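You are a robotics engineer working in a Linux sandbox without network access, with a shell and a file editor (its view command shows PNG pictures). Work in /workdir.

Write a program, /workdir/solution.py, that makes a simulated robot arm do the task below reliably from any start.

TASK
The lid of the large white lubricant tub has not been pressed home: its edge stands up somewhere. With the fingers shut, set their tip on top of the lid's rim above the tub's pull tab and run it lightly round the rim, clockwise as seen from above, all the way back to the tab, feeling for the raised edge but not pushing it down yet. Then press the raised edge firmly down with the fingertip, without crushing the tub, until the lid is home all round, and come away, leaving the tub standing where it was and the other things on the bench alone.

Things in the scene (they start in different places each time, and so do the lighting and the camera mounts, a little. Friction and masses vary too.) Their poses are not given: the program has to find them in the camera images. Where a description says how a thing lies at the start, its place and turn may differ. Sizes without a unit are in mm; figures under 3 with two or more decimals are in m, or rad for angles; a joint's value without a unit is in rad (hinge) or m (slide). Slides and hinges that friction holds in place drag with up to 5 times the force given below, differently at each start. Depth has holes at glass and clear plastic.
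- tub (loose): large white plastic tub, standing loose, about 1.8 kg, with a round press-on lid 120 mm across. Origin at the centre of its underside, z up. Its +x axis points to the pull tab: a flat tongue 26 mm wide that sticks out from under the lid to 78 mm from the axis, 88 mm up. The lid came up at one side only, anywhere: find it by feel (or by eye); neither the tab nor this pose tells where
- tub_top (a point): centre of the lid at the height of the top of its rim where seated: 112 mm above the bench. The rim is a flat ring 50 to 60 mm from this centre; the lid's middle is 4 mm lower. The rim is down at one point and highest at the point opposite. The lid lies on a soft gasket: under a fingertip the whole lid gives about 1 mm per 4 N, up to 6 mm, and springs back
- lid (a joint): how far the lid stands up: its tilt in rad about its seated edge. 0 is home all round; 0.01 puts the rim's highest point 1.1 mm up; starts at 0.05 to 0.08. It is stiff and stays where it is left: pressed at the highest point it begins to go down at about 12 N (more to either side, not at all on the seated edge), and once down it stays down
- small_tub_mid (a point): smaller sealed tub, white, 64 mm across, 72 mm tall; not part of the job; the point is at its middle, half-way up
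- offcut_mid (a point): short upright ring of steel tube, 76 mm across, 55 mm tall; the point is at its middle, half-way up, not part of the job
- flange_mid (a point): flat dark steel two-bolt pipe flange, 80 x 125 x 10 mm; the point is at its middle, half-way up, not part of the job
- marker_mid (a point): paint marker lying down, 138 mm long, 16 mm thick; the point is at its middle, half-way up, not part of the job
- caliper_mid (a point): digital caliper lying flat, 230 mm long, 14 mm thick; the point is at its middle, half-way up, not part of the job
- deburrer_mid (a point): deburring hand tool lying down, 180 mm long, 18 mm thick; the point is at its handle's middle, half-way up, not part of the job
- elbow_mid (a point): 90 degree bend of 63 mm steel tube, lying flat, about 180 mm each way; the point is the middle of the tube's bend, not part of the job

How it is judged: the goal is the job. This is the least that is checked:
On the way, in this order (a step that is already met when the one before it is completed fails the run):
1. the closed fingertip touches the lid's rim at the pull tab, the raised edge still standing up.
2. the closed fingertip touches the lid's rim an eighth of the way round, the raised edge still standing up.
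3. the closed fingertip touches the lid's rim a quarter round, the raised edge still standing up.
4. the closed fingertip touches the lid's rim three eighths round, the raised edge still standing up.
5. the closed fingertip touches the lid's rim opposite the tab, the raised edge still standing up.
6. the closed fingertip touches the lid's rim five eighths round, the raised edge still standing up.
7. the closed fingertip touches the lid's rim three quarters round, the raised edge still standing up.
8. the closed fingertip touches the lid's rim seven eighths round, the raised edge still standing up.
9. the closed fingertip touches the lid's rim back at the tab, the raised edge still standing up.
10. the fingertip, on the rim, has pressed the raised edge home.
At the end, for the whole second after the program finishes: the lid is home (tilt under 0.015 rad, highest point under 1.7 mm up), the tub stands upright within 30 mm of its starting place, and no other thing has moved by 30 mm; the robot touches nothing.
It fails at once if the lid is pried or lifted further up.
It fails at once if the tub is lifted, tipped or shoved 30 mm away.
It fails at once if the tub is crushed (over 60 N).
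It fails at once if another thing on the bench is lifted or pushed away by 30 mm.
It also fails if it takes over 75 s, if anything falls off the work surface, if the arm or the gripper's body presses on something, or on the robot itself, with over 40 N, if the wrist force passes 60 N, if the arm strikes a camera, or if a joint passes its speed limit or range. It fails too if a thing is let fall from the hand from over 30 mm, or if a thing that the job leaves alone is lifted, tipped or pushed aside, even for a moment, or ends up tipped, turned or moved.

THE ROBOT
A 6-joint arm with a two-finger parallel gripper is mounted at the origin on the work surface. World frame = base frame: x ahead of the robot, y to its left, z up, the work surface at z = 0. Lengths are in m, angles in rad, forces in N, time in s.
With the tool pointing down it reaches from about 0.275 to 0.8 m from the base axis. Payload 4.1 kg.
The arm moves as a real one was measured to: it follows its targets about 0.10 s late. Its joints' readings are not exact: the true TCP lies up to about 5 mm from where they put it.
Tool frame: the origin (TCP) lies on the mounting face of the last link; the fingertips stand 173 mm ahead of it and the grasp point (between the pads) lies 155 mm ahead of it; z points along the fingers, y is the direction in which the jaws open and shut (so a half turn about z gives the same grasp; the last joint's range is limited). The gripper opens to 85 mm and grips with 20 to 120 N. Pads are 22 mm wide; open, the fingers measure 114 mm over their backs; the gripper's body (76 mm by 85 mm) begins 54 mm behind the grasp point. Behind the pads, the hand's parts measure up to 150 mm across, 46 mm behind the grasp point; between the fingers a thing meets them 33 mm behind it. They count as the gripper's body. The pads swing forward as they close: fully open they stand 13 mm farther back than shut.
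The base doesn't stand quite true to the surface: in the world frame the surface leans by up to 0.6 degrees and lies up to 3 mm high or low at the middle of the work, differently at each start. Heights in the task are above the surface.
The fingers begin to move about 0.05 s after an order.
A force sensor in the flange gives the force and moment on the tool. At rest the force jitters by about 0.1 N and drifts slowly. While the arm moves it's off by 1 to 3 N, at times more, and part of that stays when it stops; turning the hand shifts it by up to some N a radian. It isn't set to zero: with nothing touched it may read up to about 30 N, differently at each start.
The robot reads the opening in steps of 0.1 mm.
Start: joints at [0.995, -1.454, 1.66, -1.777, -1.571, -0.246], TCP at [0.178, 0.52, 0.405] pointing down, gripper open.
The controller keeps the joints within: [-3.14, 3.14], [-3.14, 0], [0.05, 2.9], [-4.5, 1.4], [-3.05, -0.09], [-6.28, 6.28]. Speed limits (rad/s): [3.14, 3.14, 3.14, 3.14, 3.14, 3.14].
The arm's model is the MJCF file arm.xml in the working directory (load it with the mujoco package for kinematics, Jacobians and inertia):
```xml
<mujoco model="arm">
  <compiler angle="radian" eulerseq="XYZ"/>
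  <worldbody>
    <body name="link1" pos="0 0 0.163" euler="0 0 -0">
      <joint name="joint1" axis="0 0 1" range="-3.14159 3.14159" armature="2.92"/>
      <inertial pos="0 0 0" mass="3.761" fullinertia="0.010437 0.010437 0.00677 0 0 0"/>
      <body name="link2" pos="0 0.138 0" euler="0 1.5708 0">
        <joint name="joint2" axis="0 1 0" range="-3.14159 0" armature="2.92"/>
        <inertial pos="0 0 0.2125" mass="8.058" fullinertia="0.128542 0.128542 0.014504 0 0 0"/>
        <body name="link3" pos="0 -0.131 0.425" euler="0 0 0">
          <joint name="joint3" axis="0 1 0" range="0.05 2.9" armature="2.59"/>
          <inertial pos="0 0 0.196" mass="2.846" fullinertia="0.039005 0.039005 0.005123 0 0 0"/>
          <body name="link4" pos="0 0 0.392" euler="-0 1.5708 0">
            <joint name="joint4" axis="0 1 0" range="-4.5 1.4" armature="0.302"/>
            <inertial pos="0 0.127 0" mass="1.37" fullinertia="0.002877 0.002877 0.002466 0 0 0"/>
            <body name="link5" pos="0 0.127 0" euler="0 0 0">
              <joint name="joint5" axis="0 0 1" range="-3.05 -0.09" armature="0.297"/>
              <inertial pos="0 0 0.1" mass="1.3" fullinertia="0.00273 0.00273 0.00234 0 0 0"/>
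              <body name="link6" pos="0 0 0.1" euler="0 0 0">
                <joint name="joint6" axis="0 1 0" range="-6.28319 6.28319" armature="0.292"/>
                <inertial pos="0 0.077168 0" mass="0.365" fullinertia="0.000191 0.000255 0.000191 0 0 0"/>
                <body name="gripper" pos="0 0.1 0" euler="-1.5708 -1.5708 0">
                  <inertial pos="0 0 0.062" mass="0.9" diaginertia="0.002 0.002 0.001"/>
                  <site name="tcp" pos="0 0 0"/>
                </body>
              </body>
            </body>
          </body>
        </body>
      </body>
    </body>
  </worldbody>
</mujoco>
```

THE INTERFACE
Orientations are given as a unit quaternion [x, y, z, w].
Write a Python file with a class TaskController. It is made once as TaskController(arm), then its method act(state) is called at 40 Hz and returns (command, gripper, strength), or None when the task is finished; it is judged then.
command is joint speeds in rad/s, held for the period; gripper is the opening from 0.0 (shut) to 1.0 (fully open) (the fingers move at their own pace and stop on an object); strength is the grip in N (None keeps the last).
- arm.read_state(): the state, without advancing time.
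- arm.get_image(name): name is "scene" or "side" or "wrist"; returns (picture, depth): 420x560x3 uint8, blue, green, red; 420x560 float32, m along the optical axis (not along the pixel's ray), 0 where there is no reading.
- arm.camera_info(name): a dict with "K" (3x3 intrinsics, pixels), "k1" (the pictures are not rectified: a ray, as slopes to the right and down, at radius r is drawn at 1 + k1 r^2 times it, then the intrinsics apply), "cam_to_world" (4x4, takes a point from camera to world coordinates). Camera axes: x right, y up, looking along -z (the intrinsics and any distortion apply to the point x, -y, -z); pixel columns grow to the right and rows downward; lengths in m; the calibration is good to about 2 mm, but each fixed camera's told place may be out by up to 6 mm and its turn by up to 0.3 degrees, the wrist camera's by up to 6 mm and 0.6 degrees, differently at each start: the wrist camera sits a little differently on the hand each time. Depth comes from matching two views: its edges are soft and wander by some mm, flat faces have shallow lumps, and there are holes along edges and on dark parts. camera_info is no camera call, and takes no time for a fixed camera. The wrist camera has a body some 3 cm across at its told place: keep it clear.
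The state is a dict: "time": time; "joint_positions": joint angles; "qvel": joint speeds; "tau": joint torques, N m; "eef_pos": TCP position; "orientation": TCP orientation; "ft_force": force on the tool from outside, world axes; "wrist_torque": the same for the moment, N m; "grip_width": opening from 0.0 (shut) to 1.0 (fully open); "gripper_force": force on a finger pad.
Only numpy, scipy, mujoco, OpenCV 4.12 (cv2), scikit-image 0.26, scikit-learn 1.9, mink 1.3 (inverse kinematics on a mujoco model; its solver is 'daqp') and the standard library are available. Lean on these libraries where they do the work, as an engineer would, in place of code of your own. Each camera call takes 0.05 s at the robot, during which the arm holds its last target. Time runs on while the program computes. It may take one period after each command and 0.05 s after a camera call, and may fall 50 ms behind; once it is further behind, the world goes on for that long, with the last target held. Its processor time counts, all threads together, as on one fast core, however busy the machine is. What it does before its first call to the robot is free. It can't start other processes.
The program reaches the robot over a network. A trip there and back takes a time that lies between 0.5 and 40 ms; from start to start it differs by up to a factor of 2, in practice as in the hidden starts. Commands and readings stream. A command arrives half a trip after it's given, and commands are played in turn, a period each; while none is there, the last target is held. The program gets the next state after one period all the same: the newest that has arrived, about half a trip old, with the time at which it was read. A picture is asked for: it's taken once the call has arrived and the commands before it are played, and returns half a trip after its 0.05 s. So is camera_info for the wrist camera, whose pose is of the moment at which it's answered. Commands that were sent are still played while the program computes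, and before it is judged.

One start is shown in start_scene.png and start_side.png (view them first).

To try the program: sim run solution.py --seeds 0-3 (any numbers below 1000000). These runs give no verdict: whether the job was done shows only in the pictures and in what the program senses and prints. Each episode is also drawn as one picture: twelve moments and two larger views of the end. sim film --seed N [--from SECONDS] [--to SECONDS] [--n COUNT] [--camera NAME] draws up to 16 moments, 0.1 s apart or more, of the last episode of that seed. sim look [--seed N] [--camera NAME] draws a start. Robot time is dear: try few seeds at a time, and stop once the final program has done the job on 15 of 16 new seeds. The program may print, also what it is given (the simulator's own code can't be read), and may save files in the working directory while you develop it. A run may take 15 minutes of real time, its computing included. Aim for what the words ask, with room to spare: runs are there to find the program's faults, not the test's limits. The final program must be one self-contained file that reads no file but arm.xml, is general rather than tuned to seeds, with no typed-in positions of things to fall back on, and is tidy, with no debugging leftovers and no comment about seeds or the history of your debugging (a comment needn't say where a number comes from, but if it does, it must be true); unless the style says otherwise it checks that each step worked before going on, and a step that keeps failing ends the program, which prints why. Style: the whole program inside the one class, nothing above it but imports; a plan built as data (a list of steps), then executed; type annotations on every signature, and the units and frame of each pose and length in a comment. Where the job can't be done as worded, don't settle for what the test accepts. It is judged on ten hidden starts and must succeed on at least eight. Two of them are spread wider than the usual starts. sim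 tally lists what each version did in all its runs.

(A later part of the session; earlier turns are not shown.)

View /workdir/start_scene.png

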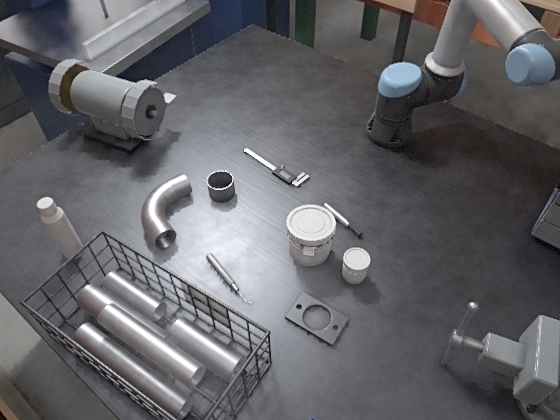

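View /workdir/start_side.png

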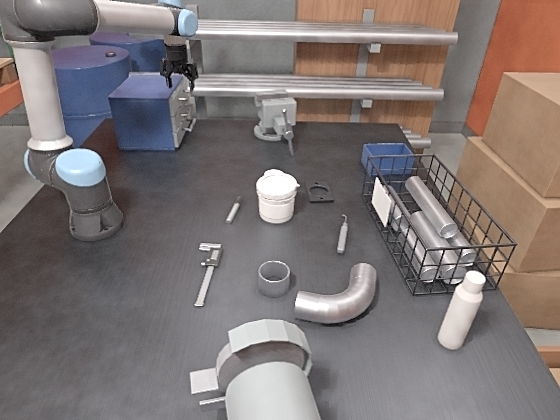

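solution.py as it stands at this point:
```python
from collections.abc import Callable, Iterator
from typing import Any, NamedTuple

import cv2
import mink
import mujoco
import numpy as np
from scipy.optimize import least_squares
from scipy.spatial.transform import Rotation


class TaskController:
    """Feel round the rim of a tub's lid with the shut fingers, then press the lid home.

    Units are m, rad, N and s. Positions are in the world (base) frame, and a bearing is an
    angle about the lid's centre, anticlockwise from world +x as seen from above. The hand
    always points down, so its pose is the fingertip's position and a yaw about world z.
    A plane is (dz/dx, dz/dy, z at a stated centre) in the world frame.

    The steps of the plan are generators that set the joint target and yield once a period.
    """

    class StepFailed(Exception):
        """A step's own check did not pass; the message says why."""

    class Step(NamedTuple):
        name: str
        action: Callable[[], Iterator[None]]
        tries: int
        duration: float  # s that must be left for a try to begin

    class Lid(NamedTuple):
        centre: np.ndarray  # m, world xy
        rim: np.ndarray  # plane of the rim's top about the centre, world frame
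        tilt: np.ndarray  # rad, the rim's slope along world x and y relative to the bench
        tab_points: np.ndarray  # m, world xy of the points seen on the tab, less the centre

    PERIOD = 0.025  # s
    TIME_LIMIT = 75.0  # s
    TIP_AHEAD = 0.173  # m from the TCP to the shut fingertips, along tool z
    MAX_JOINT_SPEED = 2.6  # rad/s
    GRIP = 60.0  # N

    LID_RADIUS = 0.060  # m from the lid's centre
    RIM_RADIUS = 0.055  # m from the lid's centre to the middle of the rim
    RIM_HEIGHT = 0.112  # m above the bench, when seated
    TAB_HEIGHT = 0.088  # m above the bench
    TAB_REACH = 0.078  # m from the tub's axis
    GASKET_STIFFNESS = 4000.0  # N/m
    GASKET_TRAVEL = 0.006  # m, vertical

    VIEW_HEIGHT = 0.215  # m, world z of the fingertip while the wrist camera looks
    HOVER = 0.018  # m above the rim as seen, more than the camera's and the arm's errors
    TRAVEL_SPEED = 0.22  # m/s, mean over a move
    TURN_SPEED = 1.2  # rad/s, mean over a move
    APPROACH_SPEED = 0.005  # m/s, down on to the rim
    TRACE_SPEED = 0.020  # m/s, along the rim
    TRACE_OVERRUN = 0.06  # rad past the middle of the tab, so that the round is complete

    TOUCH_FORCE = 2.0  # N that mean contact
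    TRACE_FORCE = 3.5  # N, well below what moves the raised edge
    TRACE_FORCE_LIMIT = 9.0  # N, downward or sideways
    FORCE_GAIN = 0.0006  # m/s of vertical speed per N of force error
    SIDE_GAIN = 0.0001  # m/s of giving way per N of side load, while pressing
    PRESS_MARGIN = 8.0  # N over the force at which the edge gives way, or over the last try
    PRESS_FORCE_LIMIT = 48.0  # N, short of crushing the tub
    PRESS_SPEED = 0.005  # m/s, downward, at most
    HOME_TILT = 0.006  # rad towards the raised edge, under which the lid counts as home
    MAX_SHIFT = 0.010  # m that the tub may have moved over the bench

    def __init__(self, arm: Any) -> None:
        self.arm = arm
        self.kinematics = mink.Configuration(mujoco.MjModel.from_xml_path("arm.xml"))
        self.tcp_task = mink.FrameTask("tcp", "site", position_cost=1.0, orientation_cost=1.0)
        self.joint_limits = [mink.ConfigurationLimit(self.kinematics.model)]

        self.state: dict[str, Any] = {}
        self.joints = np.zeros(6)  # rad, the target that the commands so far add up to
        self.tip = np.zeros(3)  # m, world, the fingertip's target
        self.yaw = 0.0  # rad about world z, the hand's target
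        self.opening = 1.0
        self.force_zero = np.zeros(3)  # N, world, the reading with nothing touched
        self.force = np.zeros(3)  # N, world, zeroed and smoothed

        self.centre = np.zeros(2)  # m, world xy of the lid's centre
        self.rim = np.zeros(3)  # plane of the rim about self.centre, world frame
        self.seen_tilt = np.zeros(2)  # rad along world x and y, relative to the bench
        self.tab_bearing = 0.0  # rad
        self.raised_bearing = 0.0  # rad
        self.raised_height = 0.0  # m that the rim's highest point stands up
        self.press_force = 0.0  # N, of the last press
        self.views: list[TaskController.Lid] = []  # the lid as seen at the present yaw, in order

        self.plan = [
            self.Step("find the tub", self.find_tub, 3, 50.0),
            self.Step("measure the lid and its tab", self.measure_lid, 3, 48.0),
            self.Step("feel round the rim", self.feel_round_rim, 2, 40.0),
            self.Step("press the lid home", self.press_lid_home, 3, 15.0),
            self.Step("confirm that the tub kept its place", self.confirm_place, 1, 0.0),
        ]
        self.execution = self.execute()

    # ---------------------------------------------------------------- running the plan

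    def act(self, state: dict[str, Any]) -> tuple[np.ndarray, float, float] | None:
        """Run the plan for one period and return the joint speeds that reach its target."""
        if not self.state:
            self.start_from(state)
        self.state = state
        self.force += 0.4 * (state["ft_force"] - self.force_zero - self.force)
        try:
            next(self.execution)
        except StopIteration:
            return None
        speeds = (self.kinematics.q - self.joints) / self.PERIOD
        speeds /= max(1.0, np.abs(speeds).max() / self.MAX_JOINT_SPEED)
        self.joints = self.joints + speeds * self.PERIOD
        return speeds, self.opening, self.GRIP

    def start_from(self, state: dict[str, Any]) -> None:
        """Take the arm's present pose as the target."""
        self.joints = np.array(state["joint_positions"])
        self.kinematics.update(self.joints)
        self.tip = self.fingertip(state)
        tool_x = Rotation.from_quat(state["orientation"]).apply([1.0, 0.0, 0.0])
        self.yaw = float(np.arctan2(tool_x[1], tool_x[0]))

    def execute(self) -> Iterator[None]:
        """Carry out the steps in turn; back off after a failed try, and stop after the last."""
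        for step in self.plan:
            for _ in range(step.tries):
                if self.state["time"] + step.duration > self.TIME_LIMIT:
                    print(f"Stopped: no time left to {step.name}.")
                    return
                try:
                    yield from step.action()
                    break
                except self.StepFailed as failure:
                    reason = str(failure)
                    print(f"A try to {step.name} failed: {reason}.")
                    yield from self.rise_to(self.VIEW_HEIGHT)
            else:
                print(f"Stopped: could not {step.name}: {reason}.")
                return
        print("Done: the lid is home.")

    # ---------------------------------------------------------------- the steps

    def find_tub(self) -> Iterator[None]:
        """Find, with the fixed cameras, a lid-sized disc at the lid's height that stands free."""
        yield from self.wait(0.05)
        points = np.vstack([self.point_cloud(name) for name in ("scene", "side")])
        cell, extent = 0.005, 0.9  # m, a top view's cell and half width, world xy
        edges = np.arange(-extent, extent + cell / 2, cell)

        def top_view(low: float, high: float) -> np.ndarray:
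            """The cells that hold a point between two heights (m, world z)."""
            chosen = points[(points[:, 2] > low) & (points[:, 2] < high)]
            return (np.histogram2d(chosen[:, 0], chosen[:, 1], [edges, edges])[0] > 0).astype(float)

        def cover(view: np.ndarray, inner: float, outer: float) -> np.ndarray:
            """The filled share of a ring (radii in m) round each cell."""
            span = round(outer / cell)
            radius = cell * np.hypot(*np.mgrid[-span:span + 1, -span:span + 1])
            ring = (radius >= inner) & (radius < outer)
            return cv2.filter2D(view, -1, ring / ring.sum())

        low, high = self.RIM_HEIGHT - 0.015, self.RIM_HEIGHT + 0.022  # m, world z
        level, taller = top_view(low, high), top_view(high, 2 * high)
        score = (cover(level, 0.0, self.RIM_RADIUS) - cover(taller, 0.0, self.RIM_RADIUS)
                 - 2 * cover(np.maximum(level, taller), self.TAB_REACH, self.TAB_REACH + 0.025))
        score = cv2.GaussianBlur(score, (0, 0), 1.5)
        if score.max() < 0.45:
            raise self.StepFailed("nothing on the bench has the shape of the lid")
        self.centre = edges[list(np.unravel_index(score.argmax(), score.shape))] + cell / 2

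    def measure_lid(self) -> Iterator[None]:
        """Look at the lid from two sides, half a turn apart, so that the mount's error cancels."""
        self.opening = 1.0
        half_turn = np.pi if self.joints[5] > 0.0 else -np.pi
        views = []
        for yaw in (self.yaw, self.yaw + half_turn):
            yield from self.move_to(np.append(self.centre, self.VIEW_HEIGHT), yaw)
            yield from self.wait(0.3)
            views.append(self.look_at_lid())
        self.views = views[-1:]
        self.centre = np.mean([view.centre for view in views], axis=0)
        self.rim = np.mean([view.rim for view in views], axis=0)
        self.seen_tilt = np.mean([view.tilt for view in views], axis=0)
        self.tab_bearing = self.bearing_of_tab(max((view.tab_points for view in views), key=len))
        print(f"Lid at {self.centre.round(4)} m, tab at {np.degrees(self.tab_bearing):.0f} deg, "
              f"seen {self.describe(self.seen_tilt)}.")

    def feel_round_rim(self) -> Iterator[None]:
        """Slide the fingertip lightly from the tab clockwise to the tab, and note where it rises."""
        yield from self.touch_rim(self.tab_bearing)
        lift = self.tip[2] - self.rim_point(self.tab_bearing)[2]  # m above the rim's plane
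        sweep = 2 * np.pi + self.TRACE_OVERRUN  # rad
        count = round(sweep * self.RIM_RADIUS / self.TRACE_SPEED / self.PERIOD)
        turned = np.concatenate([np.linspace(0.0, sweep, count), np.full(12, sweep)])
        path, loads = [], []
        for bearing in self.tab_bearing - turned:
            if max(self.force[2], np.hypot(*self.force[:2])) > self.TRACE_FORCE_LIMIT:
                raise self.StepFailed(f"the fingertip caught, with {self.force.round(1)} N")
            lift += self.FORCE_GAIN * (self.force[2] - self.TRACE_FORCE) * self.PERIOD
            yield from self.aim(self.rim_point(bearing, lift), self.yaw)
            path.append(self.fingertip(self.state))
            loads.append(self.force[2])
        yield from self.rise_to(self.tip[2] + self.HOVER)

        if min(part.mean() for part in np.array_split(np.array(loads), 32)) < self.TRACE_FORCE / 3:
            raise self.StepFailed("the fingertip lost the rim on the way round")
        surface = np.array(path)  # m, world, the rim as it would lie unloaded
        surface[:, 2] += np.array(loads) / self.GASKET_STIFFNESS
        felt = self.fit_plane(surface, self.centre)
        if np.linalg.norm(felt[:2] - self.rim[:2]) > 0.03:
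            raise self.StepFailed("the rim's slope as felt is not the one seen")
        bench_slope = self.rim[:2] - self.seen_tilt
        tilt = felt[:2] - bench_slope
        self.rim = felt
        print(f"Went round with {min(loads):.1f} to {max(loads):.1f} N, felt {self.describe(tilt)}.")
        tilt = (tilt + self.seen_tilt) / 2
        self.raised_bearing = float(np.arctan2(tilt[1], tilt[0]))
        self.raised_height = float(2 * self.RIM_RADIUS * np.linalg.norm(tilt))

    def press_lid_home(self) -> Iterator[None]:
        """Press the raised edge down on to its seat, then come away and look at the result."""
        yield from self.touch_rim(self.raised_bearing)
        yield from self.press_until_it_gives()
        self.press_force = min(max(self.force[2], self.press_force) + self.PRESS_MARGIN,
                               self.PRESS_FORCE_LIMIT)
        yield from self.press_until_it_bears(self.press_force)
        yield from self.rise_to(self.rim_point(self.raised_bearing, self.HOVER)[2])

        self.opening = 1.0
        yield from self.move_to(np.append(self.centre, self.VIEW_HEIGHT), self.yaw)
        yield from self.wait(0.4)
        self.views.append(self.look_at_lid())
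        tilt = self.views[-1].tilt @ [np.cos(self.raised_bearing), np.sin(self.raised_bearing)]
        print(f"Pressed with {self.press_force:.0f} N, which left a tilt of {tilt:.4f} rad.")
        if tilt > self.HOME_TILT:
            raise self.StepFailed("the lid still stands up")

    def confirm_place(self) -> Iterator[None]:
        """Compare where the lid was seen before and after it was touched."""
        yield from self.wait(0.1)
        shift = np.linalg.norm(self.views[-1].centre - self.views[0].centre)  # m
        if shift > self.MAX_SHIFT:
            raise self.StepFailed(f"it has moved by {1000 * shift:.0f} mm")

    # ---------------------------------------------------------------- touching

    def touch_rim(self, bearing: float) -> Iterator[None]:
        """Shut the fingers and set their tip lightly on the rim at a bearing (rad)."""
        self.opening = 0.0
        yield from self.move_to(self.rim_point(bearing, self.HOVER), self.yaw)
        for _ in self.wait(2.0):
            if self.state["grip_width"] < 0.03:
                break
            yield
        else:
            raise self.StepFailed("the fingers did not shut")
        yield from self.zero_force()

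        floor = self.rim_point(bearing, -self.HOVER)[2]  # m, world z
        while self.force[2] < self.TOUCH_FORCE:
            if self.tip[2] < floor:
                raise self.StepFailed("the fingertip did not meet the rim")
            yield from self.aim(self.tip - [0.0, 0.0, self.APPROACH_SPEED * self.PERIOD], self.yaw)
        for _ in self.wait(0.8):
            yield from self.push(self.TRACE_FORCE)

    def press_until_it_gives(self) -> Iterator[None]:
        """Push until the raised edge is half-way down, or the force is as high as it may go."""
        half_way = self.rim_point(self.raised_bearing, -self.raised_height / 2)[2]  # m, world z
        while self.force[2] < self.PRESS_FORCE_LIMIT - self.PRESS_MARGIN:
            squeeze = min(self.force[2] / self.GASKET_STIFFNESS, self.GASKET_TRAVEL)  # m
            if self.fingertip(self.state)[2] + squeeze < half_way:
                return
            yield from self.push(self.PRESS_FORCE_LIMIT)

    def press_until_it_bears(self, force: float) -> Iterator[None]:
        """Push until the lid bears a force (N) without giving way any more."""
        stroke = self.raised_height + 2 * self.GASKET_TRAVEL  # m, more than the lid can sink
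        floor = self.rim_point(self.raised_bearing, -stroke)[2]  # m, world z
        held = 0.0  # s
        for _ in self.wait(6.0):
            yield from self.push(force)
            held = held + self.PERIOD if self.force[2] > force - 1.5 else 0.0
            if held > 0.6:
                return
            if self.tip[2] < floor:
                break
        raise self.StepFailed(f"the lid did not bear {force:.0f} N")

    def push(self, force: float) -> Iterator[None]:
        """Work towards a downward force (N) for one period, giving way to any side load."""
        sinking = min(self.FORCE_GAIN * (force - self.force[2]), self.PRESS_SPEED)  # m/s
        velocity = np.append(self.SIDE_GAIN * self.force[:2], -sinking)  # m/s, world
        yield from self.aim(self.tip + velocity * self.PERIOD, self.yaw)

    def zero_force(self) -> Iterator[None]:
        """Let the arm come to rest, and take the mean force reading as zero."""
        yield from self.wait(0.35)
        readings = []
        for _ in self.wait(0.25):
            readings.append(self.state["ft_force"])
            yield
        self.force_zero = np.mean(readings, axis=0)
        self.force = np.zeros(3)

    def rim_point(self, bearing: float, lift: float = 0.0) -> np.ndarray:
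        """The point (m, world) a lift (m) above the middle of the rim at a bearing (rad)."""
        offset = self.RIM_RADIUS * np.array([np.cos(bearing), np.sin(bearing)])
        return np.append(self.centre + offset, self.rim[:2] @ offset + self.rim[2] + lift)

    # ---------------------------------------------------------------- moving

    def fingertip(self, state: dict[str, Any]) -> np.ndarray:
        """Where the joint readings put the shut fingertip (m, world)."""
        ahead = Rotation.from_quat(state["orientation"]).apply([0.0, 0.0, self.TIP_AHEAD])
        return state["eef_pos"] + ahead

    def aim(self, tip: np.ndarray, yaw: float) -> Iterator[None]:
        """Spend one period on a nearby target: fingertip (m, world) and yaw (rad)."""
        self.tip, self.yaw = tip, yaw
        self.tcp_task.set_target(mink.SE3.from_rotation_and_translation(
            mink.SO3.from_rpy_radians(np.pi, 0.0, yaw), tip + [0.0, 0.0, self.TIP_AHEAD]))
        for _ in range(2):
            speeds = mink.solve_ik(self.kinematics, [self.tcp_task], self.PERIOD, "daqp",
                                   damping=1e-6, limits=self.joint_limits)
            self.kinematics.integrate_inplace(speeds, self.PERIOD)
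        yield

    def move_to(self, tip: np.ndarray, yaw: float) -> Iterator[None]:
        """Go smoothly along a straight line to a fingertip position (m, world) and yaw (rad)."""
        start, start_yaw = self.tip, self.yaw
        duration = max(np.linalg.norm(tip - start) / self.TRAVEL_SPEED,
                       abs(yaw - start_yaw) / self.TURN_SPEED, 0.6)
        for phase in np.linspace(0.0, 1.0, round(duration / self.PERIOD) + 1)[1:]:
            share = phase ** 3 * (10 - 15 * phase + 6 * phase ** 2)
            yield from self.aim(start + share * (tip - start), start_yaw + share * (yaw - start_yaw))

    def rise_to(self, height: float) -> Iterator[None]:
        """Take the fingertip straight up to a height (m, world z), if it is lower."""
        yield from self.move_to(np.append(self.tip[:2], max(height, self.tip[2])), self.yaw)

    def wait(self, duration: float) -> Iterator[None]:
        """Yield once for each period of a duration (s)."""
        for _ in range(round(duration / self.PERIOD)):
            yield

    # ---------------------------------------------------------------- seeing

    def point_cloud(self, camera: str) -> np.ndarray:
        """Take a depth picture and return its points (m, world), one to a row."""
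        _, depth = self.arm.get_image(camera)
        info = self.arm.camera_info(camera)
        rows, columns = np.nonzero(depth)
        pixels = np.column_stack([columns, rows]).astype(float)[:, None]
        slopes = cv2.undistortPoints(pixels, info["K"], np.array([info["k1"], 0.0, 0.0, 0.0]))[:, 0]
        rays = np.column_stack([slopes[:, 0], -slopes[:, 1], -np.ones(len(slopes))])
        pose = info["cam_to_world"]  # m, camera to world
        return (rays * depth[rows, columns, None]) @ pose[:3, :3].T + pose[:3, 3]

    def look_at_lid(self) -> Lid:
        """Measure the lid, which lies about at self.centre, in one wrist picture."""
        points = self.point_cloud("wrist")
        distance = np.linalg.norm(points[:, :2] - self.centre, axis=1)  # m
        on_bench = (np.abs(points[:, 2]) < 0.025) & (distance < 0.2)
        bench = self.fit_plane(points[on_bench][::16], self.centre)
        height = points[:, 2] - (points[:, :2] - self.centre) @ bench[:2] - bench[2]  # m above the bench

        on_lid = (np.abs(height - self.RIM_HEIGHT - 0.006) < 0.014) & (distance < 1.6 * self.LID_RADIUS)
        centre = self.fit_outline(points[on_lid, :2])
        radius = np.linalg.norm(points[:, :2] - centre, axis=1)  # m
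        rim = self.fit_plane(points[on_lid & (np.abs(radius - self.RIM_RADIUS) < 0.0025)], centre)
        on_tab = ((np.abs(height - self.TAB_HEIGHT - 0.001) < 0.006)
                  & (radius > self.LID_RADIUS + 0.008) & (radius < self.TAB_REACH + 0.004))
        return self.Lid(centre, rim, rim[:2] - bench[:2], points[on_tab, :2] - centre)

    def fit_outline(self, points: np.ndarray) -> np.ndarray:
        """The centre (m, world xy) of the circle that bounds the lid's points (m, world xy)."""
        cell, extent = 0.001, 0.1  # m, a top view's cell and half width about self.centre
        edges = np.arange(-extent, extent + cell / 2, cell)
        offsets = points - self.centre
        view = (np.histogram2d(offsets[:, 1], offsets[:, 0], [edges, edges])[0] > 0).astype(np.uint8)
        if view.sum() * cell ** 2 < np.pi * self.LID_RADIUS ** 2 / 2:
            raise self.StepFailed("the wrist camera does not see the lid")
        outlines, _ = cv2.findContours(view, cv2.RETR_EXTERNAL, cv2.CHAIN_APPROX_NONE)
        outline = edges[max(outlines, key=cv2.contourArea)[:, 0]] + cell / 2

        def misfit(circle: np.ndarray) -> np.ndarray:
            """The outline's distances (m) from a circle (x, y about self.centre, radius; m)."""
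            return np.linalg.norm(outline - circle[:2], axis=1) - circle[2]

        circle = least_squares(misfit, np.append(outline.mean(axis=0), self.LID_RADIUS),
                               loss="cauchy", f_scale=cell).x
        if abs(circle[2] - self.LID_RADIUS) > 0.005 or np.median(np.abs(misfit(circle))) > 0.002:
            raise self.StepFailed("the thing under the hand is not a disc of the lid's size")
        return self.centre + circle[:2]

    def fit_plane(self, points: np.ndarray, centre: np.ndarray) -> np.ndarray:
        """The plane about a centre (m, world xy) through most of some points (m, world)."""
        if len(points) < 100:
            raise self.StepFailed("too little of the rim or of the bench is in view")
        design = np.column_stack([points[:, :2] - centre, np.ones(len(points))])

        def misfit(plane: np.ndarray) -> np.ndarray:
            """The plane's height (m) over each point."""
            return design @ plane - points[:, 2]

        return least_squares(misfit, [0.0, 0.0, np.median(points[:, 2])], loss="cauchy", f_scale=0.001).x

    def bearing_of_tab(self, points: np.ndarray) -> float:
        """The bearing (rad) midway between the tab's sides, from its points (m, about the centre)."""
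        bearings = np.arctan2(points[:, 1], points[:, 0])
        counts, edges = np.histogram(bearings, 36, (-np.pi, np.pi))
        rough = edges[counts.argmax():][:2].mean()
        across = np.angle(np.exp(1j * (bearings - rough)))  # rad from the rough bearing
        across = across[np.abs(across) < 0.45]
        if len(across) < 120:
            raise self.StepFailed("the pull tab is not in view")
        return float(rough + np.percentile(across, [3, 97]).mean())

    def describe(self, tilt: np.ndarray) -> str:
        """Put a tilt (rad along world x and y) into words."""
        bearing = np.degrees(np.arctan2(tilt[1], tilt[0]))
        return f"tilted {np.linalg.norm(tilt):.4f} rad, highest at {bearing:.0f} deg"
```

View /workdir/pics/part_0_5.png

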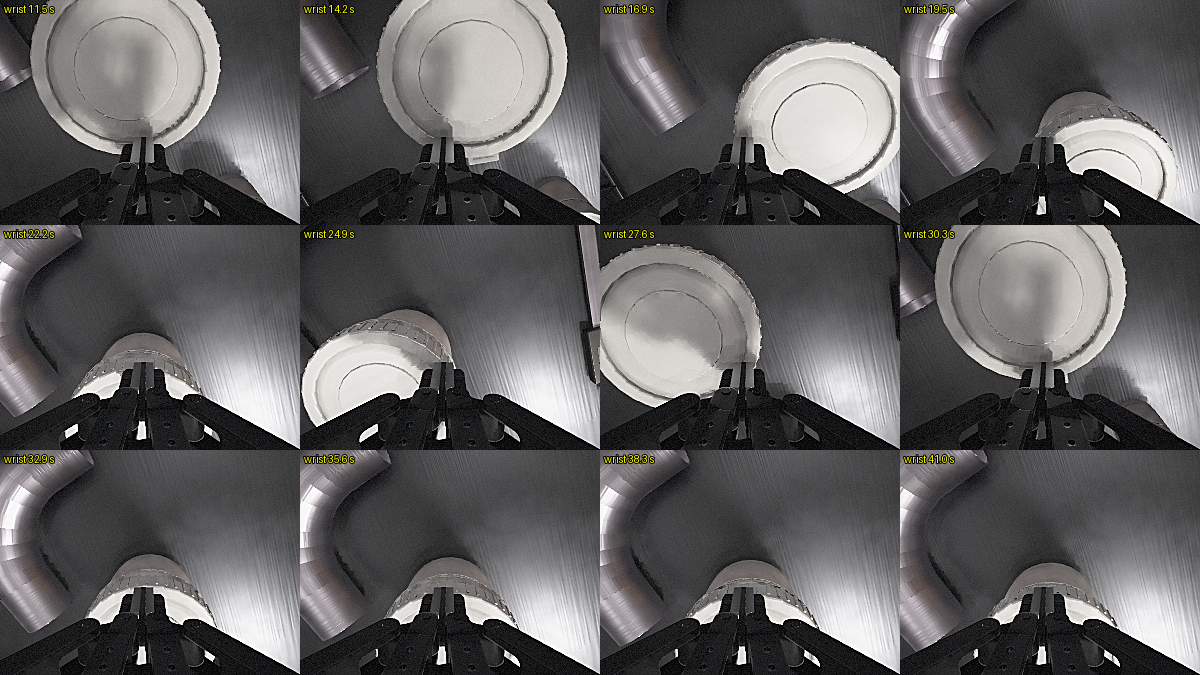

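```bash
cd /workdir; python - <<'E'
s=open('solution.py').read()
def rep(a,b):
    global s
    assert s.count(a)==1,a
    s=s.replace(a,b)
rep('''    FORCE_GAIN =''','''    TRACE_SINK_LIMIT = 0.005  # m below the rim's plane, carried through the first touch
    FORCE_GAIN =''')
rep('''        sweep = 2''','''        lowest_lift = lift - self.TRACE_SINK_LIMIT  # m above the rim's plane
        sweep = 2''')
rep('''            lift += self''','''            if lift < lowest_lift:
                raise self.StepFailed("the fingertip sank below the rim")
            lift += self''')
rep("        path, loads = [], []\n","        path, loads = [], []  # the fingertip (m, world) and its downward force (N)\n")
rep('''        turned = np.concatenate([np.linspace(0.0, sweep, count), np.full(12, sweep)])
''','''        dwell = round(0.3 / self.PERIOD)  # periods at the end, for the arm to catch up
        turned = np.concatenate([np.linspace(0.0, sweep, count), np.full(dwell, sweep)])  # rad
''')
rep("self.press_lid_home, 3, 15.0","self.press_lid_home, 3, 17.0")
rep("        self.opening = 1.0\n        self.force_zero","        self.opening = 1.0  # 0 shut, 1 open\n        self.force_zero")
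rep('''        score = (cover(level, 0.0, self.RIM_RADIUS) - cover(taller, 0.0, self.RIM_RADIUS)
                 - 2 * cover(np.maximum(level, taller), self.TAB_REACH, self.TAB_REACH + 0.025))
''','''        clear = self.TAB_REACH + 0.025  # m round the tub's axis with nothing else as tall
        score = (cover(level, 0.0, self.RIM_RADIUS) - cover(taller, 0.0, self.RIM_RADIUS)
                 - 2 * cover(np.maximum(level, taller), self.TAB_REACH, clear))
''')
rep('''        """Measure the lid, which lies about at self.centre, in one wrist picture."""
''','''        """Measure the lid, which lies about at self.centre, in one wrist picture.

        The points are sorted by bands, all in m, of height and of horizontal distance.
        """
''')
rep("bench_slope = self.rim[:2] - self.seen_tilt\n        tilt = felt[:2] - bench_slope\n","bench_slope = self.rim[:2] - self.seen_tilt  # rad along world x and y\n        tilt = felt[:2] - bench_slope  # rad, relative to the bench\n")
rep("        start, start_yaw = self.tip, self.yaw\n","        start, start_yaw = self.tip, self.yaw  # m, world; rad about world z\n")
rep("        offsets = points - self.centre\n","        offsets = points - self.centre  # m, along world x and y\n")
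rep("[:, 0]] + cell / 2\n","[:, 0]] + cell / 2  # m, as the offsets\n")
rep("np.sin(bearing)])\n        return np.append","np.sin(bearing)])  # m, world xy\n        return np.append")
open('solution.py','w').write(s)
E
sim run solution.py --seeds 100-107
```

```text
seed 100: ran (44.43 s, 0.25 s of it while the program computed)
  peaks (forces smoothed over 0.04 s; joint_speed as a share of its limit): {'wrist_N': 19.95, 'joint_speed': 0.71}
  printed:
    Lid at [ 0.5528 -0.1976] m, tab at -132 deg, seen tilted 0.0678 rad, highest at -102 deg.
    Went round with 2.4 to 4.5 N, felt tilted 0.0678 rad, highest at -97 deg.
    Pressed with 21 N, which left a tilt of -0.0071 rad.
    Done: the lid is home.
seed 101: ran (45.84 s, 0.28 s of it while the program computed)
  peaks (forces smoothed over 0.04 s; joint_speed as a share of its limit): {'wrist_N': 18.92, 'joint_speed': 0.71}
  printed:
    Lid at [ 0.6196 -0.3232] m, tab at 78 deg, seen tilted 0.0768 rad, highest at -91 deg.
    Went round with 2.6 to 4.3 N, felt tilted 0.0797 rad, highest at -86 deg.
    Pressed with 20 N, which left a tilt of -0.0048 rad.
    Done: the lid is home.
seed 102: ran (42.79 s, 0.3 s of it while the program computed)
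  peaks (forces smoothed over 0.04 s; joint_speed as a share of its limit): {'wrist_N': 19.66, 'joint_speed': 0.71}
  printed:
    Lid at [0.6568 0.1739] m, tab at 40 deg, seen tilted 0.0763 rad, highest at 54 deg.
    Went round with 2.5 to 4.6 N, felt tilted 0.0832 rad, highest at 50 deg.
    Pressed with 21 N, which left a tilt of -0.0058 rad.
    Done: the lid is home.
seed 103: ran (43.08 s, 0.28 s of it while the program computed)
  peaks (forces smoothed over 0.04 s; joint_speed as a share of its limit): {'wrist_N': 19.64, 'joint_speed': 0.71}
  printed:
    Lid at [ 0.4224 -0.1183] m, tab at 12 deg, seen tilted 0.0583 rad, highest at 178 deg.
    Went round with 2.6 to 4.4 N, felt tilted 0.0505 rad, highest at 179 deg.
    Pressed with 20 N, which left a tilt of -0.0062 rad.
    Done: the lid is home.
seed 104: ran (43.09 s, 0.18 s of it while the program computed)
  peaks (forces smoothed over 0.04 s; joint_speed as a share of its limit): {'wrist_N': 18.44, 'joint_speed': 0.71}
  printed:
    Lid at [0.4441 0.0514] m, tab at 48 deg, seen tilted 0.0641 rad, highest at -53 deg.
    Went round with 2.6 to 4.5 N, felt tilted 0.0681 rad, highest at -48 deg.
    Pressed with 20 N, which left a tilt of -0.0047 rad.
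    Done: the lid is home.
seed 105: ran (42.94 s, 0.17 s of it while the program computed)
  peaks (forces smoothed over 0.04 s; joint_speed as a share of its limit): {'wrist_N': 19.9, 'joint_speed': 0.71}
  printed:
    Lid at [0.6167 0.1864] m, tab at -27 deg, seen tilted 0.0589 rad, highest at -112 deg.
    Went round with 2.4 to 4.7 N, felt tilted 0.0545 rad, highest at -108 deg.
    Pressed with 21 N, which left a tilt of -0.0063 rad.
    Done: the lid is home.
seed 106: ran (45.4 s, 0.12 s of it while the program computed)
  peaks (forces smoothed over 0.04 s; joint_speed as a share of its limit): {'wrist_N': 19.39, 'joint_speed': 0.71}
  printed:
    Lid at [ 0.6358 -0.3125] m, tab at 152 deg, seen tilted 0.0581 rad, highest at 27 deg.
    Went round with 2.3 to 4.3 N, felt tilted 0.0630 rad, highest at 21 deg.
    Pressed with 21 N, which left a tilt of -0.0053 rad.
    Done: the lid is home.
seed 107: ran (43.12 s, 0.05 s of it while the program computed)
  peaks (forces smoothed over 0.04 s; joint_speed as a share of its limit): {'wrist_N': 20.52, 'joint_speed': 0.71}
  printed:
    Lid at [ 0.521  -0.0684] m, tab at -130 deg, seen tilted 0.0715 rad, highest at 88 deg.
    Went round with 2.5 to 4.4 N, felt tilted 0.0715 rad, highest at 82 deg.
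    Pressed with 20 N, which left a tilt of -0.0061 rad.
    Done: the lid is home.
seed 100 drawn, picture: /workdir/pics/film_23_100.png
seed 101 drawn, picture: /workdir/pics/film_23_101.png
seed 102 drawn, picture: /workdir/pics/film_23_102.png
seed 103 drawn, picture: /workdir/pics/film_23_103.png
seed 104 drawn, picture: /workdir/pics/film_23_104.png
seed 105 drawn, picture: /workdir/pics/film_23_105.png
seed 106 drawn, picture: /workdir/pics/film_23_106.png
seed 107 drawn, picture: /workdir/pics/film_23_107.png
8 run
```

```bash
cd /workdir; sim run solution.py --seeds 108-115
```

View /workdir/pics/film_23_101.png

```text
seed 108: ran (43.87 s, 0.1 s of it while the program computed)
  peaks (forces smoothed over 0.04 s; joint_speed as a share of its limit): {'wrist_N': 19.7, 'joint_speed': 0.71}
  printed:
    Lid at [ 0.6002 -0.1571] m, tab at -124 deg, seen tilted 0.0792 rad, highest at 100 deg.
    Went round with 2.3 to 4.5 N, felt tilted 0.0773 rad, highest at 95 deg.
    Pressed with 20 N, which left a tilt of -0.0058 rad.
    Done: the lid is home.
seed 109: ran (43.88 s, 0.27 s of it while the program computed)
  peaks (forces smoothed over 0.04 s; joint_speed as a share of its limit): {'wrist_N': 20.19, 'joint_speed': 0.71}
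  printed:
    Lid at [ 0.4109 -0.138 ] m, tab at 42 deg, seen tilted 0.0733 rad, highest at 135 deg.
    Went round with 2.3 to 4.8 N, felt tilted 0.0665 rad, highest at 131 deg.
    Pressed with 21 N, which left a tilt of -0.0066 rad.
    Done: the lid is home.
seed 110: ran (44.76 s, 0.2 s of it while the program computed)
  peaks (forces smoothed over 0.04 s; joint_speed as a share of its limit): {'wrist_N': 19.34, 'joint_speed': 0.71}
  printed:
    Lid at [ 0.6117 -0.1643] m, tab at 175 deg, seen tilted 0.0643 rad, highest at -137 deg.
    Went round with 2.3 to 4.3 N, felt tilted 0.0608 rad, highest at -132 deg.
    Pressed with 20 N, which left a tilt of -0.0043 rad.
    Done: the lid is home.
seed 111: ran (44.16 s, 0.22 s of it while the program computed)
  peaks (forces smoothed over 0.04 s; joint_speed as a share of its limit): {'wrist_N': 20.07, 'joint_speed': 0.71}
  printed:
    Lid at [ 0.4512 -0.167 ] m, tab at 161 deg, seen tilted 0.0765 rad, highest at 124 deg.
    Went round with 2.4 to 4.5 N, felt tilted 0.0718 rad, highest at 119 deg.
    Pressed with 20 N, which left a tilt of -0.0059 rad.
    Done: the lid is home.
seed 112: ran (43.26 s, 0.24 s of it while the program computed)
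  peaks (forces smoothed over 0.04 s; joint_speed as a share of its limit): {'wrist_N': 19.7, 'joint_speed': 0.71}
  printed:
    Lid at [0.4567 0.0092] m, tab at -168 deg, seen tilted 0.0744 rad, highest at 80 deg.
    Went round with 2.2 to 4.4 N, felt tilted 0.0768 rad, highest at 74 deg.
    Pressed with 20 N, which left a tilt of -0.0054 rad.
    Done: the lid is home.
seed 113: ran (42.18 s, 0.28 s of it while the program computed)
  peaks (forces smoothed over 0.04 s; joint_speed as a share of its limit): {'wrist_N': 19.69, 'joint_speed': 0.71}
  printed:
    Lid at [0.4984 0.2896] m, tab at 20 deg, seen tilted 0.0583 rad, highest at -107 deg.
    Went round with 2.5 to 4.4 N, felt tilted 0.0523 rad, highest at -102 deg.
    Pressed with 21 N, which left a tilt of -0.0054 rad.
    Done: the lid is home.
seed 114: ran (42.17 s, 0.23 s of it while the program computed)
  peaks (forces smoothed over 0.04 s; joint_speed as a share of its limit): {'wrist_N': 20.03, 'joint_speed': 0.71}
  printed:
    Lid at [0.4271 0.2035] m, tab at -127 deg, seen tilted 0.0793 rad, highest at 167 deg.
    Went round with 2.6 to 4.8 N, felt tilted 0.0741 rad, highest at 162 deg.
    Pressed with 21 N, which left a tilt of -0.0068 rad.
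    Done: the lid is home.
seed 115: ran (41.67 s, 0.21 s of it while the program computed)
  peaks (forces smoothed over 0.04 s; joint_speed as a share of its limit): {'wrist_N': 19.17, 'joint_speed': 0.71}
  printed:
    Lid at [0.6081 0.2939] m, tab at 138 deg, seen tilted 0.0623 rad, highest at 5 deg.
    Went round with 2.6 to 4.9 N, felt tilted 0.0684 rad, highest at 7 deg.
    Pressed with 21 N, which left a tilt of -0.0059 rad.
    Done: the lid is home.
seed 108 drawn, picture: /workdir/pics/film_31_108.png
seed 109 drawn, picture: /workdir/pics/film_31_109.png
seed 110 drawn, picture: /workdir/pics/film_31_110.png
seed 111 drawn, picture: /workdir/pics/film_31_111.png
seed 112 drawn, picture: /workdir/pics/film_31_112.png
seed 113 drawn, picture: /workdir/pics/film_31_113.png
seed 114 drawn, picture: /workdir/pics/film_31_114.png
seed 115 drawn, picture: /workdir/pics/film_31_115.png
8 run
```

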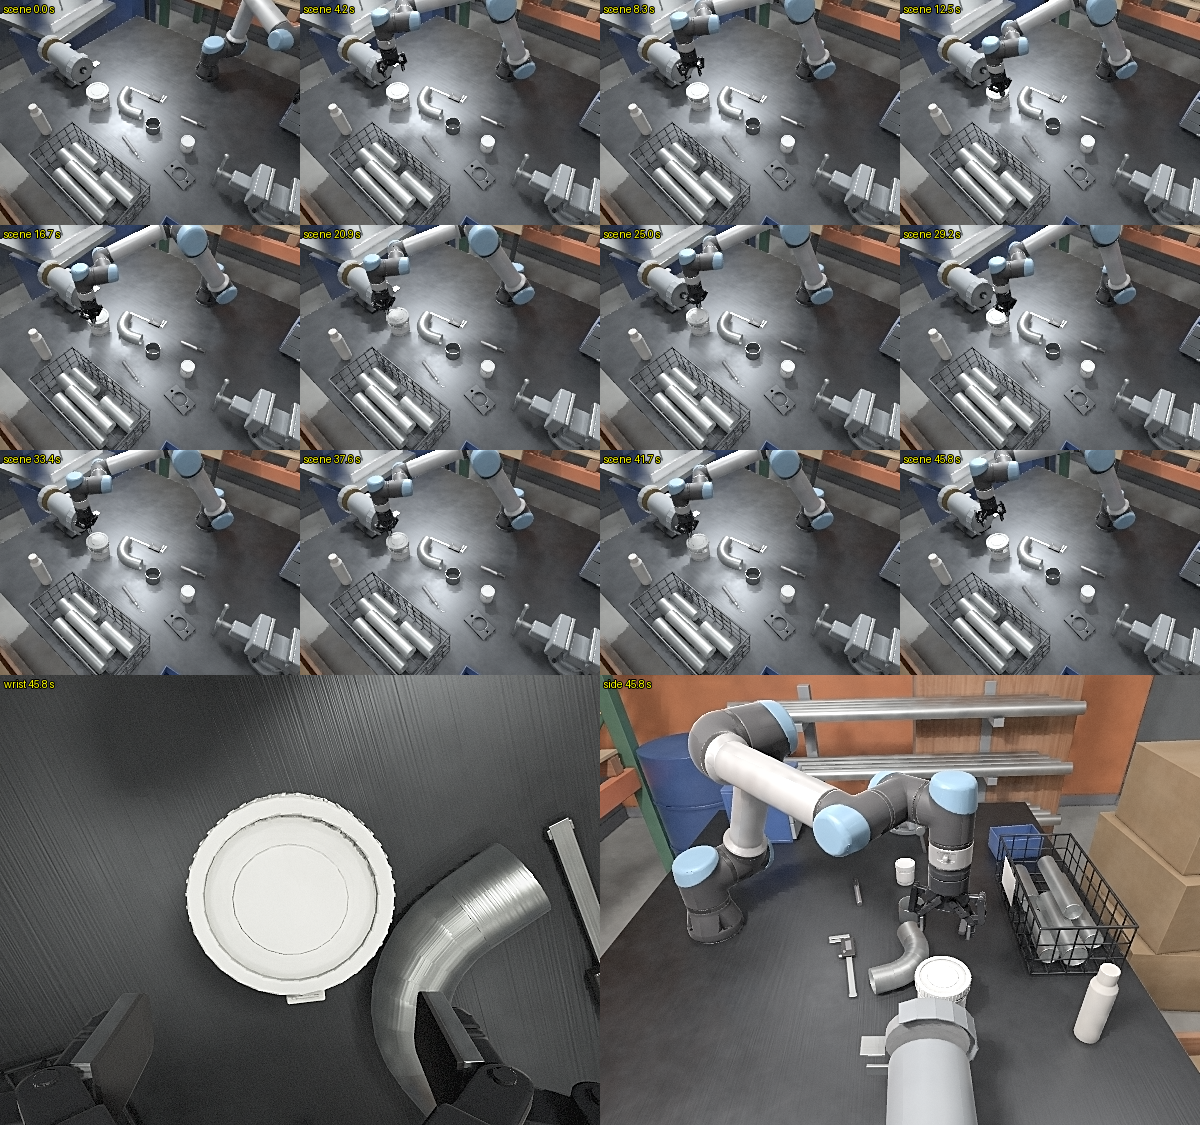

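View /workdir/pics/film_31_115.png

```bash
cd /workdir; sim tally; rm -rf __pycache__ dev/*.pkl; sed -n 36,250p solution.py
```

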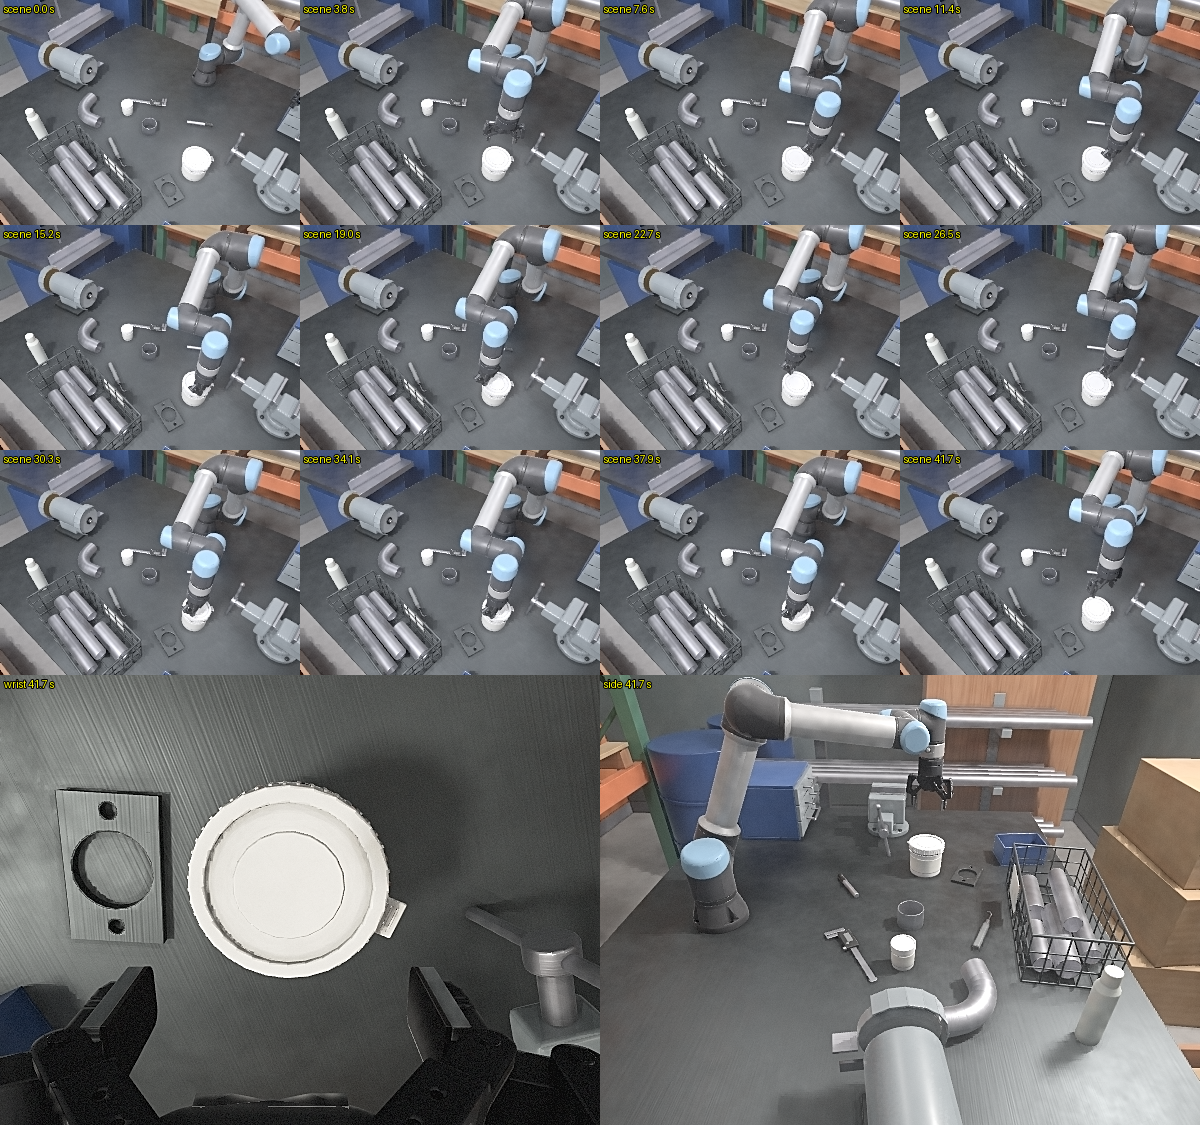

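```text
version 1, dev/cap0.py: 6 runs, on seeds 0-5; peak wrist force 0 N, highest fall 0 mm, largest shift of a thing to be left alone 0 mm
version 2, dev/base.py: 3 runs, on seeds 0-2; peak wrist force 2 N, highest fall 0 mm, largest shift of a thing to be left alone 0 mm
version 3, dev/logged.py: 2 runs, on seeds 0-1; peak wrist force 42 N, highest fall 0 mm, largest shift of a thing to be left alone 0 mm
version 4, dev/logged.py: 4 runs, on seeds 2-5; peak wrist force 20 N, highest fall 0 mm, largest shift of a thing to be left alone 0 mm
version 5, solution.py as it stands: 16 runs, on seeds 100-115; peak wrist force 20 N, highest fall 0 mm, largest shift of a thing to be left alone 0 mm
        tab_points: np.ndarray  # m, world xy of the points seen on the tab, less the centre

    PERIOD = 0.025  # s
    TIME_LIMIT = 75.0  # s
    TIP_AHEAD = 0.173  # m from the TCP to the shut fingertips, along tool z
    MAX_JOINT_SPEED = 2.6  # rad/s
    GRIP = 60.0  # N

    LID_RADIUS = 0.060  # m from the lid's centre
    RIM_RADIUS = 0.055  # m from the lid's centre to the middle of the rim
    RIM_HEIGHT = 0.112  # m above the bench, when seated
    TAB_HEIGHT = 0.088  # m above the bench
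    TAB_REACH = 0.078  # m from the tub's axis
    GASKET_STIFFNESS = 4000.0  # N/m
    GASKET_TRAVEL = 0.006  # m, vertical

    VIEW_HEIGHT = 0.215  # m, world z of the fingertip while the wrist camera looks
    HOVER = 0.018  # m above the rim as seen, more than the camera's and the arm's errors
    TRAVEL_SPEED = 0.22  # m/s, mean over a move
    TURN_SPEED = 1.2  # rad/s, mean over a move
    APPROACH_SPEED = 0.005  # m/s, down on to the rim
    TRACE_SPEED = 0.020  # m/s, along the rim
    TRACE_OVERRUN = 0.06  # rad past the middle of the tab, so that the round is complete

    TOUCH_FORCE = 2.0  # N that mean contact
    TRACE_FORCE = 3.5  # N, well below what moves the raised edge
    TRACE_FORCE_LIMIT = 9.0  # N, downward or sideways
    TRACE_SINK_LIMIT = 0.005  # m below the rim's plane, carried through the first touch
    FORCE_GAIN = 0.0006  # m/s of vertical speed per N of force error
    SIDE_GAIN = 0.0001  # m/s of giving way per N of side load, while pressing
    PRESS_MARGIN = 8.0  # N over the force at which the edge gives way, or over the last try
    PRESS_FORCE_LIMIT = 48.0  # N, short of crushing the tub
    PRESS_SPEED = 0.005  # m/s, downward, at most
    HOME_TILT = 0.006  # rad towards the raised edge, under which the lid counts as home
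    MAX_SHIFT = 0.010  # m that the tub may have moved over the bench

    def __init__(self, arm: Any) -> None:
        self.arm = arm
        self.kinematics = mink.Configuration(mujoco.MjModel.from_xml_path("arm.xml"))
        self.tcp_task = mink.FrameTask("tcp", "site", position_cost=1.0, orientation_cost=1.0)
        self.joint_limits = [mink.ConfigurationLimit(self.kinematics.model)]

        self.state: dict[str, Any] = {}
        self.joints = np.zeros(6)  # rad, the target that the commands so far add up to
        self.tip = np.zeros(3)  # m, world, the fingertip's target
        self.yaw = 0.0  # rad about world z, the hand's target
        self.opening = 1.0  # 0 shut, 1 open
        self.force_zero = np.zeros(3)  # N, world, the reading with nothing touched
        self.force = np.zeros(3)  # N, world, zeroed and smoothed

        self.centre = np.zeros(2)  # m, world xy of the lid's centre
        self.rim = np.zeros(3)  # plane of the rim about self.centre, world frame
        self.seen_tilt = np.zeros(2)  # rad along world x and y, relative to the bench
        self.tab_bearing = 0.0  # rad
        self.raised_bearing = 0.0  # rad
        self.raised_height = 0.0  # m that the rim's highest point stands up
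        self.press_force = 0.0  # N, of the last press
        self.views: list[TaskController.Lid] = []  # the lid as seen at the present yaw, in order

        self.plan = [
            self.Step("find the tub", self.find_tub, 3, 50.0),
            self.Step("measure the lid and its tab", self.measure_lid, 3, 48.0),
            self.Step("feel round the rim", self.feel_round_rim, 2, 40.0),
            self.Step("press the lid home", self.press_lid_home, 3, 17.0),
            self.Step("confirm that the tub kept its place", self.confirm_place, 1, 0.0),
        ]
        self.execution = self.execute()

    # ---------------------------------------------------------------- running the plan

    def act(self, state: dict[str, Any]) -> tuple[np.ndarray, float, float] | None:
        """Run the plan for one period and return the joint speeds that reach its target."""
        if not self.state:
            self.start_from(state)
        self.state = state
        self.force += 0.4 * (state["ft_force"] - self.force_zero - self.force)
        try:
            next(self.execution)
        except StopIteration:
            return None
        speeds = (self.kinematics.q - self.joints) / self.PERIOD
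        speeds /= max(1.0, np.abs(speeds).max() / self.MAX_JOINT_SPEED)
        self.joints = self.joints + speeds * self.PERIOD
        return speeds, self.opening, self.GRIP

    def start_from(self, state: dict[str, Any]) -> None:
        """Take the arm's present pose as the target."""
        self.joints = np.array(state["joint_positions"])
        self.kinematics.update(self.joints)
        self.tip = self.fingertip(state)
        tool_x = Rotation.from_quat(state["orientation"]).apply([1.0, 0.0, 0.0])
        self.yaw = float(np.arctan2(tool_x[1], tool_x[0]))

    def execute(self) -> Iterator[None]:
        """Carry out the steps in turn; back off after a failed try, and stop after the last."""
        for step in self.plan:
            for _ in range(step.tries):
                if self.state["time"] + step.duration > self.TIME_LIMIT:
                    print(f"Stopped: no time left to {step.name}.")
                    return
                try:
                    yield from step.action()
                    break
                except self.StepFailed as failure:
                    reason = str(failure)
                    print(f"A try to {step.name} failed: {reason}.")
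                    yield from self.rise_to(self.VIEW_HEIGHT)
            else:
                print(f"Stopped: could not {step.name}: {reason}.")
                return
        print("Done: the lid is home.")

    # ---------------------------------------------------------------- the steps

    def find_tub(self) -> Iterator[None]:
        """Find, with the fixed cameras, a lid-sized disc at the lid's height that stands free."""
        yield from self.wait(0.05)
        points = np.vstack([self.point_cloud(name) for name in ("scene", "side")])
        cell, extent = 0.005, 0.9  # m, a top view's cell and half width, world xy
        edges = np.arange(-extent, extent + cell / 2, cell)

        def top_view(low: float, high: float) -> np.ndarray:
            """The cells that hold a point between two heights (m, world z)."""
            chosen = points[(points[:, 2] > low) & (points[:, 2] < high)]
            return (np.histogram2d(chosen[:, 0], chosen[:, 1], [edges, edges])[0] > 0).astype(float)

        def cover(view: np.ndarray, inner: float, outer: float) -> np.ndarray:
            """The filled share of a ring (radii in m) round each cell."""
            span = round(outer / cell)
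            radius = cell * np.hypot(*np.mgrid[-span:span + 1, -span:span + 1])
            ring = (radius >= inner) & (radius < outer)
            return cv2.filter2D(view, -1, ring / ring.sum())

        low, high = self.RIM_HEIGHT - 0.015, self.RIM_HEIGHT + 0.022  # m, world z
        level, taller = top_view(low, high), top_view(high, 2 * high)
        clear = self.TAB_REACH + 0.025  # m round the tub's axis with nothing else as tall
        score = (cover(level, 0.0, self.RIM_RADIUS) - cover(taller, 0.0, self.RIM_RADIUS)
                 - 2 * cover(np.maximum(level, taller), self.TAB_REACH, clear))
        score = cv2.GaussianBlur(score, (0, 0), 1.5)
        if score.max() < 0.45:
            raise self.StepFailed("nothing on the bench has the shape of the lid")
        self.centre = edges[list(np.unravel_index(score.argmax(), score.shape))] + cell / 2

    def measure_lid(self) -> Iterator[None]:
        """Look at the lid from two sides, half a turn apart, so that the mount's error cancels."""
        self.opening = 1.0
        half_turn = np.pi if self.joints[5] > 0.0 else -np.pi
        views = []
        for yaw in (self.yaw, self.yaw + half_turn):
            yield from self.move_to(np.append(self.centre, self.VIEW_HEIGHT), yaw)
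            yield from self.wait(0.3)
            views.append(self.look_at_lid())
        self.views = views[-1:]
        self.centre = np.mean([view.centre for view in views], axis=0)
        self.rim = np.mean([view.rim for view in views], axis=0)
        self.seen_tilt = np.mean([view.tilt for view in views], axis=0)
        self.tab_bearing = self.bearing_of_tab(max((view.tab_points for view in views), key=len))
        print(f"Lid at {self.centre.round(4)} m, tab at {np.degrees(self.tab_bearing):.0f} deg, "
              f"seen {self.describe(self.seen_tilt)}.")

    def feel_round_rim(self) -> Iterator[None]:
        """Slide the fingertip lightly from the tab clockwise to the tab, and note where it rises."""
        yield from self.touch_rim(self.tab_bearing)
        lift = self.tip[2] - self.rim_point(self.tab_bearing)[2]  # m above the rim's plane
        lowest_lift = lift - self.TRACE_SINK_LIMIT  # m above the rim's plane
        sweep = 2 * np.pi + self.TRACE_OVERRUN  # rad
        count = round(sweep * self.RIM_RADIUS / self.TRACE_SPEED / self.PERIOD)
        dwell = round(0.3 / self.PERIOD)  # periods at the end, for the arm to catch up
        turned = np.concatenate([np.linspace(0.0, sweep, count), np.full(dwell, sweep)])  # rad
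        path, loads = [], []  # the fingertip (m, world) and its downward force (N)
        for bearing in self.tab_bearing - turned:
            if max(self.force[2], np.hypot(*self.force[:2])) > self.TRACE_FORCE_LIMIT:
                raise self.StepFailed(f"the fingertip caught, with {self.force.round(1)} N")
            if lift < lowest_lift:
                raise self.StepFailed("the fingertip sank below the rim")
            lift += self.FORCE_GAIN * (self.force[2] - self.TRACE_FORCE) * self.PERIOD
            yield from self.aim(self.rim_point(bearing, lift), self.yaw)
            path.append(self.fingertip(self.state))
            loads.append(self.force[2])
        yield from self.rise_to(self.tip[2] + self.HOVER)

        if min(part.mean() for part in np.array_split(np.array(loads), 32)) < self.TRACE_FORCE / 3:
            raise self.StepFailed("the fingertip lost the rim on the way round")
        surface = np.array(path)  # m, world, the rim as it would lie unloaded
        surface[:, 2] += np.array(loads) / self.GASKET_STIFFNESS
        felt = self.fit_plane(surface, self.centre)
        if np.linalg.norm(felt[:2] - self.rim[:2]) > 0.03:
            raise self.StepFailed("the rim's slope as felt is not the one seen")
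        bench_slope = self.rim[:2] - self.seen_tilt  # rad along world x and y
        tilt = felt[:2] - bench_slope  # rad, relative to the bench
        self.rim = felt
        print(f"Went round with {min(loads):.1f} to {max(loads):.1f} N, felt {self.describe(tilt)}.")
        tilt = (tilt + self.seen_tilt) / 2
        self.raised_bearing = float(np.arctan2(tilt[1], tilt[0]))
        self.raised_height = float(2 * self.RIM_RADIUS * np.linalg.norm(tilt))

    def press_lid_home(self) -> Iterator[None]:
        """Press the raised edge down on to its seat, then come away and look at the result."""
        yield from self.touch_rim(self.raised_bearing)
        yield from self.press_until_it_gives()
        self.press_force = min(max(self.force[2], self.press_force) + self.PRESS_MARGIN,
                               self.PRESS_FORCE_LIMIT)
        yield from self.press_until_it_bears(self.press_force)
        yield from self.rise_to(self.rim_point(self.raised_bearing, self.HOVER)[2])

        self.opening = 1.0
        yield from self.move_to(np.append(self.centre, self.VIEW_HEIGHT), self.yaw)
        yield from self.wait(0.4)
        self.views.append(self.look_at_lid())
        tilt = self.views[-1].tilt @ [np.cos(self.raised_bearing), np.sin(self.raised_bearing)]
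        print(f"Pressed with {self.press_force:.0f} N, which left a tilt of {tilt:.4f} rad.")
        if tilt > self.HOME_TILT:
            raise self.StepFailed("the lid still stands up")

    def confirm_place(self) -> Iterator[None]:
```

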